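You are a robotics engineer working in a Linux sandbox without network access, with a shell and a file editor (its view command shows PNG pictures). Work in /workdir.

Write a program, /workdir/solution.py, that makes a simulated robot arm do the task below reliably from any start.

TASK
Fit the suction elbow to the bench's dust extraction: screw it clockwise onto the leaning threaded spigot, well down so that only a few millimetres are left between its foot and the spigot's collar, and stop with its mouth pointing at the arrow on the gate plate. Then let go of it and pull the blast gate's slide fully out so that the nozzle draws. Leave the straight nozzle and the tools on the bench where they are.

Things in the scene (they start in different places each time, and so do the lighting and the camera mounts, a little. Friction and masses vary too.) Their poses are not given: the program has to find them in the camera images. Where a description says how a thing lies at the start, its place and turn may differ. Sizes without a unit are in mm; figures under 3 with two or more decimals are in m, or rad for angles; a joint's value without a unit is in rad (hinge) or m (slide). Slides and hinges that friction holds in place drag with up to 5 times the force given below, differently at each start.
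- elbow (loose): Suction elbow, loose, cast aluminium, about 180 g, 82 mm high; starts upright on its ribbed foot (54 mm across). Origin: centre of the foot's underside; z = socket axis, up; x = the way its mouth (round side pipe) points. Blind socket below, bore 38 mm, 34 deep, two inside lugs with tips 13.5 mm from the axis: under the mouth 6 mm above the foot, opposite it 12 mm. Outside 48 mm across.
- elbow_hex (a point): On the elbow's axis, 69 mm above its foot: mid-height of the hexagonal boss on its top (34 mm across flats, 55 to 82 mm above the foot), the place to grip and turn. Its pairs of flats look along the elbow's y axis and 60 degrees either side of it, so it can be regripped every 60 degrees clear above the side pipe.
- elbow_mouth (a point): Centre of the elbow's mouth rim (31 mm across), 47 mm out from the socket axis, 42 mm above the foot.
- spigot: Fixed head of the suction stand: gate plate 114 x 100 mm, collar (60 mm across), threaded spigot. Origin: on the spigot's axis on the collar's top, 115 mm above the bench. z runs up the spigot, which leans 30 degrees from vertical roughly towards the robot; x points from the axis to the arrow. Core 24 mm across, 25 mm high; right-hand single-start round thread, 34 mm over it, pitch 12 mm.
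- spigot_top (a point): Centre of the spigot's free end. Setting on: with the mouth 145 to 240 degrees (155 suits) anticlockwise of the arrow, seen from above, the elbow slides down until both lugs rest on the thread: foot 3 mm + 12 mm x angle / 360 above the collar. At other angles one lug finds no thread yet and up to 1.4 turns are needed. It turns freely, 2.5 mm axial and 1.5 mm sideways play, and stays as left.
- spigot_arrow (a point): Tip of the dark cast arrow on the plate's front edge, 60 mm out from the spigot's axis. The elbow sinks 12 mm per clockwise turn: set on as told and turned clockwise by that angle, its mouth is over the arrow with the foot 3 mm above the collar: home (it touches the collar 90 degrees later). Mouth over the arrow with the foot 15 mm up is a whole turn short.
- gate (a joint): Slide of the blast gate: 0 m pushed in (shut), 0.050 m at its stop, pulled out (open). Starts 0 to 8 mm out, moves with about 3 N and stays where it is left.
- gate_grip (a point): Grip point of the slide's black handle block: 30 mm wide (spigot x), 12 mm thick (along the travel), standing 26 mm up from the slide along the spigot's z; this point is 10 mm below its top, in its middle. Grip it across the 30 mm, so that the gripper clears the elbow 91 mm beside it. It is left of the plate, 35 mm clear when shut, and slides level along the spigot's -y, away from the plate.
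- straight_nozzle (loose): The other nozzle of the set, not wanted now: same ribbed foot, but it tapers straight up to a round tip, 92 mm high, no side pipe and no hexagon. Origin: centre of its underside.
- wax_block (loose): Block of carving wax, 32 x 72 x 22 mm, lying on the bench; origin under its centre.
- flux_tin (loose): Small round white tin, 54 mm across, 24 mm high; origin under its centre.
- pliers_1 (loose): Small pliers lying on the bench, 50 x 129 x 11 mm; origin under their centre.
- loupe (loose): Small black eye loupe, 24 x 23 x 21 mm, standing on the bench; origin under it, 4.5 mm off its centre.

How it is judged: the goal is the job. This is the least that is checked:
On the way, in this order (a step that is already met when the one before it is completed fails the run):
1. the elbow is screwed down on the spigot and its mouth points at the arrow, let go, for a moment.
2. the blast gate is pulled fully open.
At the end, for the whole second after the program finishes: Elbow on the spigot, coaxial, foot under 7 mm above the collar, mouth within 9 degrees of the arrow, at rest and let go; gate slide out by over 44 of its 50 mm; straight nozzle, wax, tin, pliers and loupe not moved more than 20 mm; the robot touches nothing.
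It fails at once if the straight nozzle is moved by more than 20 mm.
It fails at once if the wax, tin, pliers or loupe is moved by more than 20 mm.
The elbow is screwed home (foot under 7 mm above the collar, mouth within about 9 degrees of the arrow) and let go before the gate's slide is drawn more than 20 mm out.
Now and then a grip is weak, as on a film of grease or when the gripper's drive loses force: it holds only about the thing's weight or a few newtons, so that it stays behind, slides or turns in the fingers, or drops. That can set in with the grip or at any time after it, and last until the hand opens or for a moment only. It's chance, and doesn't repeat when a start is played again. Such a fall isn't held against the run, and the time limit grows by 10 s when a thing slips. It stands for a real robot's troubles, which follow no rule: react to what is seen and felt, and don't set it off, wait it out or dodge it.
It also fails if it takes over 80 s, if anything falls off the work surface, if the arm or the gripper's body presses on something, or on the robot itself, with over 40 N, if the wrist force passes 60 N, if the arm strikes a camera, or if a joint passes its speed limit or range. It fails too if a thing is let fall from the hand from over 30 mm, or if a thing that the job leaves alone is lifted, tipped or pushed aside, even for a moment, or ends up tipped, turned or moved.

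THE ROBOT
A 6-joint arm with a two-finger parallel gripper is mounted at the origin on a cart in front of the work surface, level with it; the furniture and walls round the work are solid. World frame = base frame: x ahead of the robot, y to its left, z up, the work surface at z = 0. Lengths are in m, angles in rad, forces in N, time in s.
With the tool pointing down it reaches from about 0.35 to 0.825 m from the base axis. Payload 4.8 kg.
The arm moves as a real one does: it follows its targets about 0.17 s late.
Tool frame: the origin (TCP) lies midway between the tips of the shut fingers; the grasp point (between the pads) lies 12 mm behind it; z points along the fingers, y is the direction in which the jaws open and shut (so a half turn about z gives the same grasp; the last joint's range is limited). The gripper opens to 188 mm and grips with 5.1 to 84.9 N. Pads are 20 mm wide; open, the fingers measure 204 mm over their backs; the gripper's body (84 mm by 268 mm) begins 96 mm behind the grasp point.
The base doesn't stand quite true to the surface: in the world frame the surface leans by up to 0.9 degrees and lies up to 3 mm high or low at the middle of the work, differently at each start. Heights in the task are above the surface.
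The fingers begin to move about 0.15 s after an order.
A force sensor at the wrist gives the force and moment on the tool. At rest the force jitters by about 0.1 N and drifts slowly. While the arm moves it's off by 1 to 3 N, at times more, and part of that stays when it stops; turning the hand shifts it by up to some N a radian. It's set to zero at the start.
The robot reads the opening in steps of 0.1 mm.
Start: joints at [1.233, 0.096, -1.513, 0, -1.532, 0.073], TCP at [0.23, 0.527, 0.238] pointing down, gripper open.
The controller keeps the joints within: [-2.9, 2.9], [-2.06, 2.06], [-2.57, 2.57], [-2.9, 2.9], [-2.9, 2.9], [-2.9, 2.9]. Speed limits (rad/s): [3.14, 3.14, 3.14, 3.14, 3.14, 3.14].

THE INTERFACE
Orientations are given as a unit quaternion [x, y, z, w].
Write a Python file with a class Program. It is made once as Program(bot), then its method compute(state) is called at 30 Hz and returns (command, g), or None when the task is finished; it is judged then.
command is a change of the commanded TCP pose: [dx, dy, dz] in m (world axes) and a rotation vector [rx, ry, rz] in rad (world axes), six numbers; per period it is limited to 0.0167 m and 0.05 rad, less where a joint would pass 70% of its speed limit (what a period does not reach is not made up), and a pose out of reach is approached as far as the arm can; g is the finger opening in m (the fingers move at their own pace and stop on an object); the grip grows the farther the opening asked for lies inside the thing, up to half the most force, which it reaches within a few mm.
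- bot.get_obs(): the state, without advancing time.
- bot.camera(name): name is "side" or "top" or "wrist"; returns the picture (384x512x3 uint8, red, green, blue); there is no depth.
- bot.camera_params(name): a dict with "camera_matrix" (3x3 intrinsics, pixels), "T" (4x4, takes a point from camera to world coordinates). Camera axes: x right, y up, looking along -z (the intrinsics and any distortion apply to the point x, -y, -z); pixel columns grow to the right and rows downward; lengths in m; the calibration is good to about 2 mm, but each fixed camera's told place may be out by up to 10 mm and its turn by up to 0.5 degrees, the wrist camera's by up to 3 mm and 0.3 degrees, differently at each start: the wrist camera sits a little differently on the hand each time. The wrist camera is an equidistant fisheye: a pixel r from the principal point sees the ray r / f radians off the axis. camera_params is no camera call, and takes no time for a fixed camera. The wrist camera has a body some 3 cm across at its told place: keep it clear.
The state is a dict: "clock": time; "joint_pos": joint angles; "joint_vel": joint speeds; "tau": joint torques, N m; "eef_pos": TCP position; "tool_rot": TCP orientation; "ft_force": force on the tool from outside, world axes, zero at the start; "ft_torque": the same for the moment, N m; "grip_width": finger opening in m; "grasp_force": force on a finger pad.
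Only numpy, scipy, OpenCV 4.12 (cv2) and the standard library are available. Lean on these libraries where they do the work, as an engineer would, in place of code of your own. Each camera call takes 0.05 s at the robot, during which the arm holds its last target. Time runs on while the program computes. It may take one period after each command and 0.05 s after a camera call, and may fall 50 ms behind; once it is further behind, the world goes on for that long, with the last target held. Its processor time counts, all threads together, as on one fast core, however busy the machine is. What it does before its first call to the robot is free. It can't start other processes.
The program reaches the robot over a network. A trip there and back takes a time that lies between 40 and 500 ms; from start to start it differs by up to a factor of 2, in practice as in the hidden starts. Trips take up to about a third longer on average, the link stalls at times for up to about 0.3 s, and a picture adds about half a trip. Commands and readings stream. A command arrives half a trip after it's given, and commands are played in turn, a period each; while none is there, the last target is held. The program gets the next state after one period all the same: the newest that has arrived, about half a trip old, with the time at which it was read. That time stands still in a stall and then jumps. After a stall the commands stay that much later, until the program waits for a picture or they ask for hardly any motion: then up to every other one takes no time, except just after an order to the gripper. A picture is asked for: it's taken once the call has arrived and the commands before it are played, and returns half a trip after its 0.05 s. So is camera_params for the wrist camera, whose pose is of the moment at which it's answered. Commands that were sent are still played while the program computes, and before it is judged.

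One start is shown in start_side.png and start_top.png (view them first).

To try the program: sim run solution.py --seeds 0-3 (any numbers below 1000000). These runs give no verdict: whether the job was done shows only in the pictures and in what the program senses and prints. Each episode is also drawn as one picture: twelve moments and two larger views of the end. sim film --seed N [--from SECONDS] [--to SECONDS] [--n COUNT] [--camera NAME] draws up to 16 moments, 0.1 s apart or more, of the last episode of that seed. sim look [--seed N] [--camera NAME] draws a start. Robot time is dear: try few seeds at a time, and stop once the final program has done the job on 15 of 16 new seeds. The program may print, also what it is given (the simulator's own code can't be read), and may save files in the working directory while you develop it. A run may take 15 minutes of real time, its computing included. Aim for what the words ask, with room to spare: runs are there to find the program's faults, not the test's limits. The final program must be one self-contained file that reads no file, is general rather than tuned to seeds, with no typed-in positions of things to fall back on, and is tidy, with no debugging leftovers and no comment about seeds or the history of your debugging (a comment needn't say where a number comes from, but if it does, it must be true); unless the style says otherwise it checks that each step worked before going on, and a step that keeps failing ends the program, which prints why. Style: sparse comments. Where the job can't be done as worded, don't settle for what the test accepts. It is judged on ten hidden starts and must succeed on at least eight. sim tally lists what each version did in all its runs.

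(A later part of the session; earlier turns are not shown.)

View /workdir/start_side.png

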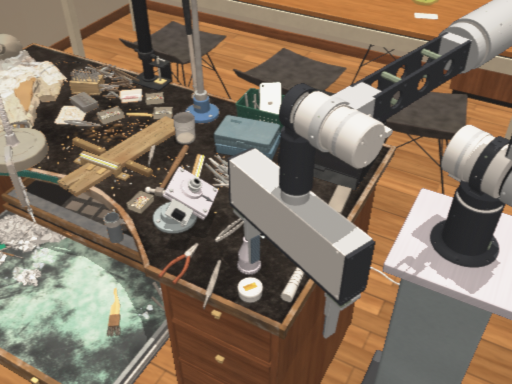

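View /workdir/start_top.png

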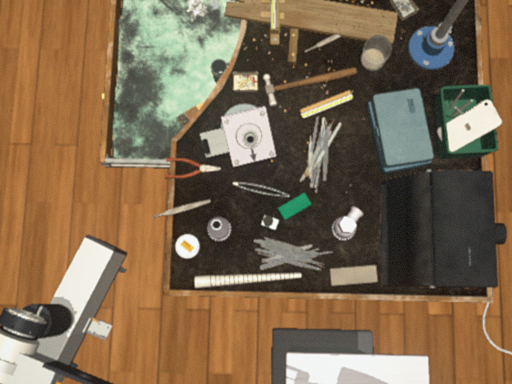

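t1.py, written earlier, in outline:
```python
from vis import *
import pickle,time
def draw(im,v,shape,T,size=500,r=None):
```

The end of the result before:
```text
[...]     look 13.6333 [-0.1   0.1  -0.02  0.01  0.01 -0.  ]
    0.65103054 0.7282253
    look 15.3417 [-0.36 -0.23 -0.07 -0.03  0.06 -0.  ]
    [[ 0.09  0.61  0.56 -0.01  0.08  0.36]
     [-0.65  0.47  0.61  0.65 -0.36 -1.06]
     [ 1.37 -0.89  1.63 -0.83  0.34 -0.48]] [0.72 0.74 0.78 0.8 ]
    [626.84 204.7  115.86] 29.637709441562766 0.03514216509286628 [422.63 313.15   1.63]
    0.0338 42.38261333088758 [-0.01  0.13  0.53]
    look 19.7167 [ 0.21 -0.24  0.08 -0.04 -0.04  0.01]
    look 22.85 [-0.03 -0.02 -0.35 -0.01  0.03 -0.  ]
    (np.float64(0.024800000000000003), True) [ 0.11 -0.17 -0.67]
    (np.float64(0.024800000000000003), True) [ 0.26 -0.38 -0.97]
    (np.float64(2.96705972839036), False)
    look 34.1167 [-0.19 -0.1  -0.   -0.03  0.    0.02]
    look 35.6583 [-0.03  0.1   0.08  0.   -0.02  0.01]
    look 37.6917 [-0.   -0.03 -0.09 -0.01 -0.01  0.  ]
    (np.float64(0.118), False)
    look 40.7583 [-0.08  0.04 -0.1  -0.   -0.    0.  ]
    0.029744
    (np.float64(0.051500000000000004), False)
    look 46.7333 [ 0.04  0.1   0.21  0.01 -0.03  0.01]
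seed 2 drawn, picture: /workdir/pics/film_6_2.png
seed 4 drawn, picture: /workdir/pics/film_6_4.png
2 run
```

```bash
cd /workdir; cat > t3.py <<'E'
from t1 import *
np.set_printoptions(precision=1,suppress=True,linewidth=150)
I=[]
for k in (27394,30322):
    D=pickle.load(open(f'd/p2_{k}.pkl','rb'));S=D['S']
    I+=[cv2.resize(v[0][80:300,165:385,::-1],(480,480),interpolation=cv2.INTER_CUBIC) for v in D['views'][3:]]
    for i,(st,T,tag) in enumerate(D['log']):
        if tag in('insert','screw','pull','lift') and i%(7 if k>3e4 else 4)==0 and (k<3e4 or tag!='lift'): print(tag,st['clock'],apply(inv(S),st['eef_pos'])/MM,apply(inv(S),T[:3,3])/MM,st['ft_force']@(S[:3,:3] if tag!='lift' else np.eye(3)),round(st['ft_torque']@S[:3,2],2),round(st['grip_width']*1e3,1))
cv2.imwrite('m.png',np.vstack([np.hstack(I[i:i+4]) for i in (0,4,8,12)]))
E
python3 t3.py
```

View /workdir/m.png

View /workdir/pics/film_6_2.png

```text
lift 17.7917 [225.3 216.3  64.6] [225.3 216.6  64.8] [-0.1 -0.2 -0. ] -0.0 33.8
lift 17.925 [225.3 216.3  64.6] [223.5 216.6  67.7] [-0.1 -0.2 -0.1] -0.01 33.8
lift 18.0583 [225.3 216.3  64.6] [217.8 216.5  77.6] [-0.1 -0.1 -0.1] -0.01 33.8
lift 18.1917 [225.3 216.2  64.8] [207.5 216.3  95.3] [ 3.1 -0.2 -4.4] 0.03 33.8
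lift 18.325 [223.  215.3  77.4] [194.4 216.1 117.8] [-0.5  0.1 -1.6] -0.03 33.8
lift 18.4583 [209.4 215.7  94.7] [180.9 215.9 141.2] [ 0.5  1.  -1.5] -0.01 33.8
lift 18.5917 [195.2 215.9 115.6] [167.8 215.7 163.7] [-0.1  0.2 -2.8] -0.01 33.8
lift 18.725 [181.8 215.7 138.4] [157.5 215.5 181.4] [ 1.2  0.6 -1.5] -0.02 33.8
lift 18.8583 [168.8 215.5 160.3] [151.8 215.4 191.2] [ 0.7  0.7 -1.6] -0.01 33.8
lift 18.9917 [158.8 215.4 177.8] [150.  215.4 194.2] [ 0.7  0.7 -1.7] -0.0 33.8
lift 19.125 [152.9 215.2 188.5] [150.  215.4 194.3] [ 0.4 -0.4 -0.8] 0.0 33.8
lift 19.2583 [150.9 215.1 192.6] [150.  215.4 194.3] [-0.1 -0.2 -1.2] -0.01 33.8
lift 19.3917 [150.4 215.1 193.7] [150.  215.4 194.3] [ 0.3  0.2 -1.7] -0.01 33.8
lift 19.525 [150.3 215.  194. ] [150.  215.4 194.3] [ 0.3  0.1 -1.7] 0.0 33.8
insert 23.8583 [-0.  -0.4 87.7] [-0.  -0.  87.1] [ 0.8  0.2 -0.8] -0.01 33.8
insert 23.9917 [-0.  -0.3 87.7] [-0.  -0.  86.1] [ 0.9  0.2 -0.8] -0.0 33.8
insert 24.125 [-0.1 -0.3 87.1] [-0. -0. 85.] [ 0.4  0.2 -0.9] 0.0 33.8
insert 24.2583 [-0.1 -0.4 86.1] [-0.  -0.  83.9] [ 0.7  0.3 -1.1] 0.01 33.8
insert 24.3917 [-0.1 -0.4 85.1] [-0.  -0.  82.9] [ 0.7  0.4 -1. ] -0.0 33.8
insert 24.525 [ 0.2 -0.2 83.8] [-0.  -0.  81.8] [ 1.   0.6 -1.1] -0.01 33.8
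insert 24.6583 [ 0.2 -0.3 82.8] [-0.  -0.  80.7] [ 0.6  0.5 -1. ] -0.01 33.8
insert 24.7917 [ 0.1 -0.3 81.8] [-0.  -0.  79.7] [ 0.9  0.4 -1.1] -0.01 33.8
insert 24.925 [ 0.1 -0.3 80.7] [-0.  -0.  78.6] [ 0.7  0.2 -1.1] 0.0 33.8
insert 25.0583 [ 0.1 -0.3 79.7] [-0.  -0.  77.5] [ 1.   0.3 -1.2] -0.0 33.8
insert 25.1917 [-0.  -0.4 78.6] [-0.  -0.  76.5] [ 0.7  0.3 -1.6] 0.0 33.8
insert 25.325 [-0.  -0.3 77.6] [-0.  -0.  75.4] [ 1.2  0.2 -1.6] -0.0 33.8
insert 25.4583 [-0.1 -0.4 76.6] [-0.  -0.  74.3] [ 1.2  0.2 -1.2] 0.0 33.8
insert 25.5917 [-0.1 -0.4 75.5] [-0.  -0.  73.3] [ 0.9  0.1 -0.9] 0.02 33.8
insert 25.725 [ 0.2 -0.3 74.3] [-0.   0.  72.2] [ 1.1  0.3 -1. ] -0.01 33.8
insert 25.8583 [ 0.3 -0.3 73.2] [-0.  -0.  71.1] [ 0.8  0.4 -1.3] 0.01 33.8
insert 25.9917 [ 0.3 -0.4 72.1] [-0.  -0.  70.1] [ 0.7  0.4 -1.4] -0.0 33.8
insert 26.125 [ 0.2 -0.2 71.1] [-0. -0. 69.] [ 0.8  0.5 -1.1] -0.01 33.8
insert 26.2583 [ 0.2 -0.3 70. ] [-0.  -0.  67.9] [ 1.   0.5 -1.1] -0.01 33.8
insert 26.3917 [ 0.2 -0.3 68.9] [-0.  -0.  66.9] [ 1.2  0.4 -1.2] -0.0 33.8
insert 26.525 [ 0.2 -0.4 68. ] [-0.  -0.  65.8] [1.4 0.3 1.3] 0.0 33.8
insert 26.6583 [ 0.  -0.4 67.8] [-0.   0.  65.5] [ 3.5 -0.1 11.7] -0.01 33.8
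insert 26.7917 [-0.1 -0.5 67.6] [-0.   0.  65.5] [ 5.  -0.2 19.4] -0.01 33.8
insert 26.925 [-0.1 -0.5 67.6] [-0.   0.  65.5] [ 5.4 -0.3 21. ] -0.0 33.8
insert 27.0583 [-0.1 -0.5 67.6] [-0.   0.  65.5] [ 5.5 -0.3 21.2] -0.02 33.8
insert 27.1917 [-0.1 -0.5 67.6] [-0.   0.  65.8] [ 5.5 -0.3 21.1] -0.01 33.8
insert 27.325 [-0.1 -0.5 67.6] [-0.  -0.  66.9] [ 5.6 -0.3 21.3] -0.01 33.8
insert 27.4583 [-0.1 -0.5 67.6] [-0.   0.  68.4] [ 5.5 -0.3 21.2] -0.01 33.8
insert 27.5917 [-0.1 -0.5 67.6] [-0.   0.  69.1] [ 5.5 -0.3 21.2] -0.01 33.8
screw 27.725 [-0.1 -0.5 67.6] [ 0.1 -0.  69.4] [ 5.5 -0.3 21.3] -0.01 33.8
screw 27.8583 [-0.  -0.5 67.6] [ 0.2 -0.  69.9] [ 4.9 -0.3 16.4] -0.01 33.8
screw 27.9917 [-0.  -0.4 67.7] [ 0.3 -0.  70.3] [ 3.5 -0.4 11.7] -0.0 33.8
screw 28.125 [-0.1 -0.2 67.8] [ 0.4 -0.  70.4] [2.2 0.3 6.7] -0.0 33.8
screw 28.2583 [-0.1 -0.2 67.8] [ 0.4 -0.  70.3] [0.7 1.  2.7] 0.0 33.8
screw 28.3917 [-0.  -0.2 67.8] [ 0.4 -0.  70.1] [0.3 0.4 1.5] 0.01 33.8
screw 28.525 [ 0.1 -0.2 67.6] [ 0.4 -0.  69.9] [ 0.5  0.1 -1.2] -0.0 33.8
screw 28.6583 [ 0.1 -0.2 67.6] [ 0.4 -0.  69.6] [ 0.4  1.  -1.8] 0.0 33.8
screw 28.7917 [ 0.1 -0.2 67.6] [ 0.4 -0.  69.4] [ 0.2 -0.2 -1.1] 0.01 33.8
screw 28.925 [ 0.1 -0.2 67.6] [ 0.4 -0.  69.2] [ 1.4 -0.4 -1.3] 0.01 33.8
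screw 29.0583 [ 0.1 -0.2 67.6] [ 0.4 -0.  69. ] [ 0.8  1.3 -1.1] 0.0 33.8
screw 29.1917 [ 0.1 -0.2 67.6] [ 0.4 -0.  68.7] [ 0.7  0.8 -0.5] 0.0 33.8
screw 29.325 [ 0.1 -0.2 67.6] [ 0.4 -0.  68.5] [ 0.9  0.5 -2. ] 0.0 33.8
screw 29.4583 [ 0.1 -0.2 67.6] [ 0.4 -0.  68.3] [ 0.5  0.6 -1.1] -0.0 33.8
screw 29.5917 [ 0.2 -0.2 67.6] [ 0.4 -0.  68.1] [ 0.8  0.7 -1.1] 0.01 33.8
screw 29.725 [ 0.1 -0.2 67.6] [ 0.4 -0.  67.9] [ 0.5 -0.6 -0.7] 0.01 33.8
screw 29.8583 [ 0.  -0.1 67.6] [ 0.4 -0.  67.6] [ 1.7  0.6 -2. ] 0.01 33.8
screw 29.9917 [ 0.1 -0.1 67.5] [ 0.4 -0.  67.4] [ 1.3  1.2 -2.4] 0.04 33.8
screw 30.125 [-0.1 -0.1 67.3] [ 0.4 -0.  67.2] [ 0.1  1.  -4.3] 0.02 33.8
screw 30.2583 [-0.5  0.3 67.2] [ 0.4 -0.  67. ] [-0.3  0.6 -5.5] 0.03 33.8
screw 30.3917 [-0.3  0.7 66.9] [ 0.4 -0.  66.7] [ 1.   0.7 -3.1] 0.02 33.8
screw 30.525 [-0.1  0.7 66.7] [ 0.4 -0.  66.5] [ 1.1  0.3 -2.9] 0.01 33.8
screw 30.6583 [ 0.1  0.7 66.4] [ 0.4 -0.  66.3] [ 1.6  0.4 -2. ] 0.03 33.8
screw 30.7917 [ 0.3  0.8 66.2] [ 0.4 -0.  66.1] [ 1.4  0.6 -2.5] 0.0 33.8
screw 30.925 [ 0.5  0.8 66. ] [ 0.4 -0.  65.8] [ 1.2  1.  -1.7] 0.03 33.8
screw 31.0583 [ 0.4  0.7 65.7] [ 0.4 -0.  65.6] [ 0.9  0.3 -2.6] 0.01 33.8
screw 31.1917 [ 0.4  0.6 65.5] [ 0.4 -0.  65.4] [ 1.3  0.8 -2.3] 0.01 33.8
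screw 31.325 [ 0.5  0.6 65.3] [ 0.4 -0.  65.2] [ 0.8  1.5 -2. ] 0.01 33.8
screw 31.4583 [ 0.5  0.5 65.1] [ 0.4 -0.  65.2] [ 1.1  0.9 -2.2] 0.02 33.8
screw 31.5917 [ 0.5  0.5 64.9] [ 0.4 -0.  65.1] [ 1.6  0.9 -2.3] 0.02 33.8
screw 31.725 [ 0.6  0.5 64.8] [ 0.4 -0.  65.1] [ 1.   0.1 -1.6] 0.01 33.8
screw 31.8583 [ 0.6  0.5 64.8] [ 0.4 -0.  65.1] [ 1.  -0.  -2.4] 0.01 33.8
screw 31.9917 [ 0.6  0.5 64.8] [ 0.4 -0.  65.1] [ 1.3  0.1 -2.5] 0.01 33.8
screw 32.125 [ 0.6  0.5 64.8] [ 0.4 -0.  65.1] [ 1.4  0.2 -2.4] 0.02 33.8
screw 32.2583 [ 0.6  0.5 64.8] [ 0.4 -0.  65.1] [ 1.3  0.1 -2.4] 0.02 33.8
pull 39.625 [ -0.2 -95.4  -8. ] [ -0. -96.  -8.] [-0.2 -0.2 -0.9] 0.0 29.7
pull 39.7583 [ -0.2 -95.4  -8. ] [  0. -98.  -8.] [-0.2 -0.3 -0.8] 0.0 29.7
pull 39.8917 [ -0.3 -95.4  -8.1] [   0. -100.   -8.] [3.1 0.5 5.2] 0.12 29.7
pull 40.025 [ -0.3 -95.4  -8.1] [   0.1 -102.    -7.8] [4.7 2.9 9. ] 0.16 29.7
pull 40.1583 [ -0.3 -95.4  -8.2] [   0.2 -104.    -7.5] [ 6.1  4.  11.7] 0.24 29.7
pull 40.2917 [ -0.4 -95.3  -8.2] [   0.4 -106.    -7.2] [ 7.1  4.5 13.2] 0.35 29.7
pull 40.425 [ -0.4 -95.4  -8.2] [   0.7 -108.    -6.7] [ 7.5  4.9 13.7] 0.46 29.7
pull 40.5583 [ -0.3 -95.4  -8.2] [   0.9 -110.    -6.4] [ 5.9  9.  10.8] 0.43 29.7
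pull 40.6917 [ -0.3 -95.5  -8.2] [   1.  -112.    -6.1] [ 4.7 10.9  8.5] 0.42 29.7
pull 40.825 [ -0.3 -96.9  -8.1] [   1.1 -114.    -5.9] [ 3.6 10.9  5.9] 0.41 29.7
pull 40.9583 [ -0.3 -98.5  -8.1] [   1.2 -116.    -5.8] [ 2.8 10.9  3.5] 0.39 29.7
pull 41.0917 [  -0.3 -100.3   -8.1] [   1.2 -118.    -5.8] [ 2.6 10.8  2.4] 0.4 29.7
pull 41.225 [  -0.3 -102.2   -8.1] [   1.2 -120.    -5.8] [ 2.1 11.1  2.7] 0.37 29.7
pull 41.3583 [  -0.3 -104.2   -8.1] [   1.2 -122.    -5.7] [ 2.4 11.1  2. ] 0.39 29.7
pull 41.4917 [  -0.3 -106.2   -8.1] [   1.2 -124.    -5.7] [ 2.5 11.1  2.2] 0.4 29.7
pull 41.625 [  -0.3 -108.2   -8.1] [   1.2 -126.    -5.7] [ 2.2 11.4  2.4] 0.41 29.7
pull 41.7583 [  -0.3 -110.2   -8.1] [   1.2 -128.    -5.7] [ 2.7 10.8  2.9] 0.39 29.7
pull 41.8917 [  -0.3 -112.2   -8.1] [   1.2 -130.    -5.7] [ 3.1 11.   3.2] 0.39 29.7
pull 42.025 [  -0.3 -114.2   -8.1] [   1.3 -132.    -5.7] [ 2.8 10.9  3.2] 0.39 29.7
pull 42.1583 [  -0.3 -116.2   -8.1] [   1.3 -134.    -5.6] [ 2.6 11.1  3.2] 0.37 29.7
pull 42.2917 [  -0.4 -118.2   -8.1] [   1.3 -136.    -5.6] [ 2.4 11.2  3.5] 0.39 29.7
pull 42.425 [  -0.3 -120.2   -8.1] [   1.3 -138.    -5.6] [ 2.3 11.1  3. ] 0.39 29.7
pull 42.5583 [  -0.3 -122.2   -8.1] [   1.3 -140.    -5.6] [ 2.  11.2  3.2] 0.4 29.7
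pull 42.6917 [  -0.3 -124.2   -8.1] [   1.4 -142.    -5.6] [ 2.4 11.5  3.2] 0.42 29.7
pull 42.825 [  -0.3 -126.2   -8.1] [   1.4 -144.    -5.5] [ 2.4 11.   3. ] 0.4 29.7
pull 42.9583 [  -0.4 -128.3   -8.1] [   1.4 -146.    -5.5] [ 2.5 11.5  3.2] 0.41 29.7
pull 43.0917 [  -0.4 -130.3   -8.1] [   1.4 -146.5   -5.5] [ 2.6 11.2  3.5] 0.43 29.7
pull 43.225 [  -0.3 -132.2   -8.1] [   1.4 -146.5   -5.5] [ 2.3 10.9  2.7] 0.44 29.7
pull 43.3583 [  -0.6 -140.8   -6.4] [   1.4 -146.5   -5.5] [-0.2 -0.3 -0. ] 0.01 46.5
pull 43.4917 [   0.4 -144.9   -5.7] [   1.4 -146.5   -4.8] [-0.1  0.2  0.1] 0.01 59.2
pull 43.625 [   1.  -146.2   -5.6] [   1.4 -146.5    2.7] [ 0.2 -0.2  0.1] 0.01 59.9
pull 43.7583 [   1.6 -147.4   -5.4] [   1.4 -146.5   19.5] [-0.6 -0.5 -0.4] 0.01 60.0
pull 43.8917 [   0.7 -147.8    2.9] [   1.4 -146.5   38.8] [ 0.3  0.5 -0.7] 0.02 60.0
pull 44.025 [  -1.  -148.1   20.3] [   1.4 -146.5   51.2] [-0.2  0.6  0.1] 0.02 60.0
pull 44.1583 [  -0.5 -147.8   38.1] [   1.4 -146.5   54.5] [ 0.6  0.6 -0.2] 0.01 60.0
pull 44.2917 [   0.3 -148.3   49.9] [   1.4 -146.5   54.5] [ 0.4 -0.8  0.8] 0.03 60.0
pull 44.425 [   1.1 -147.5   53.6] [   1.4 -146.5   54.5] [ 0.5 -0.5  0.5] 0.02 60.0
pull 44.5583 [   1.6 -147.1   54.2] [   1.4 -146.5   54.5] [0.8 0.1 0.2] 0.02 60.0
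insert 24.0167 [-0.1  0.1 87.8] [-0.   0.  87.7] [ 0.9  0.2 -1.9] -0.01 33.8
insert 24.25 [-0.1  0.1 87.7] [-0.   0.  85.8] [ 1.   0.3 -1.9] -0.0 33.8
insert 24.4833 [-0.2  0.2 86.6] [-0.   0.  83.9] [ 0.9  0.3 -2.3] 0.0 33.8
insert 24.7167 [ 0.1  0.1 84.6] [-0.   0.  82.1] [ 0.4  0.3 -1.9] -0.0 33.8
insert 24.95 [ 0.   0.1 82.7] [-0.   0.  80.2] [ 1.1  0.3 -2.2] 0.0 33.8
insert 25.1833 [-0.   0.1 80.9] [-0.   0.  78.3] [ 0.7  0.2 -2.4] -0.01 33.8
insert 25.4167 [-0. -0. 79.] [-0.   0.  76.5] [ 0.9  0.1 -2.3] -0.0 33.8
insert 25.65 [-0.   0.  77.2] [-0.   0.  74.6] [ 1.   0.6 -2.4] -0.0 33.8
insert 25.8833 [-0.   0.1 75.3] [-0.   0.  72.7] [ 0.6  0.6 -2. ] -0.0 33.8
insert 26.1167 [-0.   0.  73.4] [-0.   0.  70.9] [ 0.4  0.2 -1.8] -0.0 33.8
insert 26.35 [-0.   0.1 71.6] [-0.  0. 69.] [ 0.9  0.  -2.5] -0.0 33.8
insert 26.5833 [ 0.   0.1 69.7] [-0.   0.  67.1] [ 0.8  0.4 -2.2] 0.01 33.8
insert 26.8167 [-0.   0.  67.8] [-0.   0.  65.3] [ 0.9  0.1 -2.2] -0.0 33.8
insert 27.05 [-0.   0.1 66.1] [-0.   0.  63.4] [ 1.2 -0.3  0.4] -0.0 33.8
insert 27.2833 [-0.2  0.3 65.8] [ 0.   0.  63.1] [ 3.1 -2.1 15.9] -0.03 33.8
insert 27.5167 [-0.2  0.4 65.7] [ 0.   0.  63.1] [ 3.6 -2.8 20.9] -0.02 33.8
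insert 27.75 [-0.2  0.4 65.7] [-0.   0.  63.6] [ 3.6 -2.9 21. ] -0.03 33.8
insert 27.9833 [-0.2  0.4 65.7] [-0.   0.  66.4] [ 3.7 -2.9 20.9] -0.04 33.8
screw 28.2167 [-0.2  0.4 65.7] [ 0.  -0.  67.3] [ 3.6 -2.8 20.9] -0.03 33.8
screw 28.45 [-0.2  0.3 65.8] [ 0.1 -0.2 68.3] [ 2.8 -1.9 14.8] -0.02 33.8
screw 28.6833 [-0.2  0.4 65.9] [ 0.2 -0.2 68.7] [2.  0.3 7.5] -0.01 33.8
screw 28.9167 [-0.2  0.2 65.9] [ 0.2 -0.2 68.5] [0.6 0.4 1. ] 0.02 33.8
screw 29.15 [ 0.2 -0.1 65.6] [ 0.2 -0.2 68.1] [ 0.7 -0.4 -1. ] -0.0 33.8
screw 29.3833 [ 0.6 -0.2 65.3] [ 0.2 -0.2 67.7] [ 0.7 -0.  -2. ] 0.0 33.8
screw 29.6167 [ 0.6 -0.2 65.3] [ 0.2 -0.2 67.3] [ 0.8 -0.7 -2.5] -0.01 33.8
screw 29.85 [ 0.6 -0.2 65.3] [ 0.2 -0.2 66.9] [ 0.5  1.  -1.9] -0.0 33.8
screw 30.0833 [ 0.6 -0.2 65.3] [ 0.2 -0.2 66.5] [ 1.2 -0.2 -1.8] 0.01 33.8
screw 30.3167 [ 0.6 -0.2 65.3] [ 0.2 -0.2 66.1] [ 0.9 -0.6 -2.6] 0.0 33.8
screw 30.55 [ 0.6 -0.2 65.3] [ 0.2 -0.2 65.7] [ 1.7 -0.5 -2.2] -0.01 33.8
screw 30.7833 [ 0.6 -0.2 65.3] [ 0.2 -0.2 65.4] [ 1.   0.  -1.3] -0.0 33.8
screw 31.0167 [-0.1  0.2 65.2] [ 0.2 -0.2 65. ] [ 0.9  0.1 -5.6] 0.01 33.8
screw 31.25 [ 0.   0.3 64.8] [ 0.2 -0.2 64.6] [ 0.   1.  -3.7] 0.0 33.8
screw 31.4833 [ 0.3  0.3 64.4] [ 0.2 -0.2 64.2] [ 0.9 -0.  -4.4] 0.0 33.8
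screw 31.7167 [ 0.4  0.4 64. ] [ 0.2 -0.2 63.8] [ 0.8 -0.3 -3. ] 0.02 33.8
screw 31.95 [ 0.5  0.5 63.6] [ 0.2 -0.2 63.6] [ 0.7  0.8 -4. ] 0.02 33.8
screw 32.1833 [ 0.5  0.3 63.3] [ 0.2 -0.2 63.5] [ 0.7 -0.1 -3.8] 0.01 33.8
screw 32.4167 [ 0.5  0.1 63.2] [ 0.2 -0.2 63.5] [ 1.   0.1 -4.3] 0.02 33.8
screw 32.65 [ 0.5 -0.1 63.1] [ 0.2 -0.2 63.5] [ 1.1  0.1 -4.2] 0.01 33.8
pull 41.525 [ -0.4 -94.9  -8. ] [  0. -98.  -8.] [-1.2 -0.  -1.8] -0.01 29.7
pull 41.7583 [ -0.4 -94.9  -8. ] [   0.  -101.5   -8. ] [-1.2  0.6 -1.7] 0.15 29.7
pull 41.9917 [ -0.4 -95.3  -8. ] [   0. -105.   -8.] [ 0.4  4.5 -1.4] 0.0 29.7
pull 42.225 [  -0.5 -101.5   -8. ] [   0.  -108.5   -8. ] [0.5 4.3 1.6] -0.0 29.7
pull 42.4583 [  -0.5 -106.6   -8. ] [   0. -112.   -8.] [-0.7  4.2  0.2] -0.01 29.7
pull 42.6917 [  -0.5 -110.6   -8. ] [   0.  -115.5   -8. ] [-2.1  4.7 -0.8] -0.01 29.7
pull 42.925 [  -0.5 -114.2   -8. ] [   0. -119.   -8.] [-2.5  4.3 -2. ] -0.01 29.7
pull 43.1583 [  -0.5 -117.7   -7.9] [  -0.  -122.5   -8. ] [-2.5  4.4 -2.4] -0.0 29.7
pull 43.3917 [  -0.6 -121.2   -7.9] [  -0. -126.   -8.] [-2.3  4.4 -2.3] -0.02 29.7
pull 43.625 [  -0.6 -124.7   -7.9] [  -0.  -129.5   -8. ] [-2.7  4.2 -2. ] -0.01 29.7
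pull 43.8583 [  -0.6 -128.2   -7.9] [  -0. -133.   -8.] [-2.5  4.6 -2.9] -0.01 29.7
pull 44.0917 [  -0.6 -131.7   -7.9] [  -0.1 -136.5   -8.1] [-2.9  4.2 -3. ] -0.0 29.7
pull 44.325 [  -0.6 -135.2   -7.9] [  -0.1 -140.    -8.1] [-2.3  3.9 -2.2] -0.0 29.7
pull 44.5583 [  -0.6 -138.6   -7.9] [  -0.1 -143.5   -8.1] [-2.5  4.1 -1.7] -0.01 29.7
pull 44.7917 [  -0.7 -141.1   -7.9] [  -0.1 -146.5   -8.1] [-2.9  8.1 -3.3] -0.01 29.7
pull 45.025 [  -0.7 -141.2   -7.9] [  -0.1 -146.5   -8.1] [-3.5 14.5 -5.3] -0.02 29.7
pull 45.2583 [  -0.1 -150.4   -8.5] [  -0.1 -146.5   -8.1] [-0.5  0.3 -0.6] 0.02 57.6
pull 45.4917 [  -0.1 -148.2   -8.4] [  -0.1 -146.5    3.6] [-0.6 -0.3 -0.3] 0.01 60.0
pull 45.725 [  -0.3 -147.9   -2.3] [  -0.1 -146.5   36.2] [-0.5  0.1 -0.6] -0.01 60.0
pull 45.9583 [  -0.8 -147.2   24.6] [  -0.1 -146.5   51.7] [-0.6 -0.3  0. ] -0.0 60.0
pull 46.1917 [  -0.9 -146.6   47.9] [  -0.1 -146.5   51.9] [-0.1 -0.2  0.9] 0.0 60.0
pull 46.425 [   0.1 -146.4   51.5] [  -0.1 -146.5   51.9] [-0.4 -0.2 -0.4] -0.0 60.0
```

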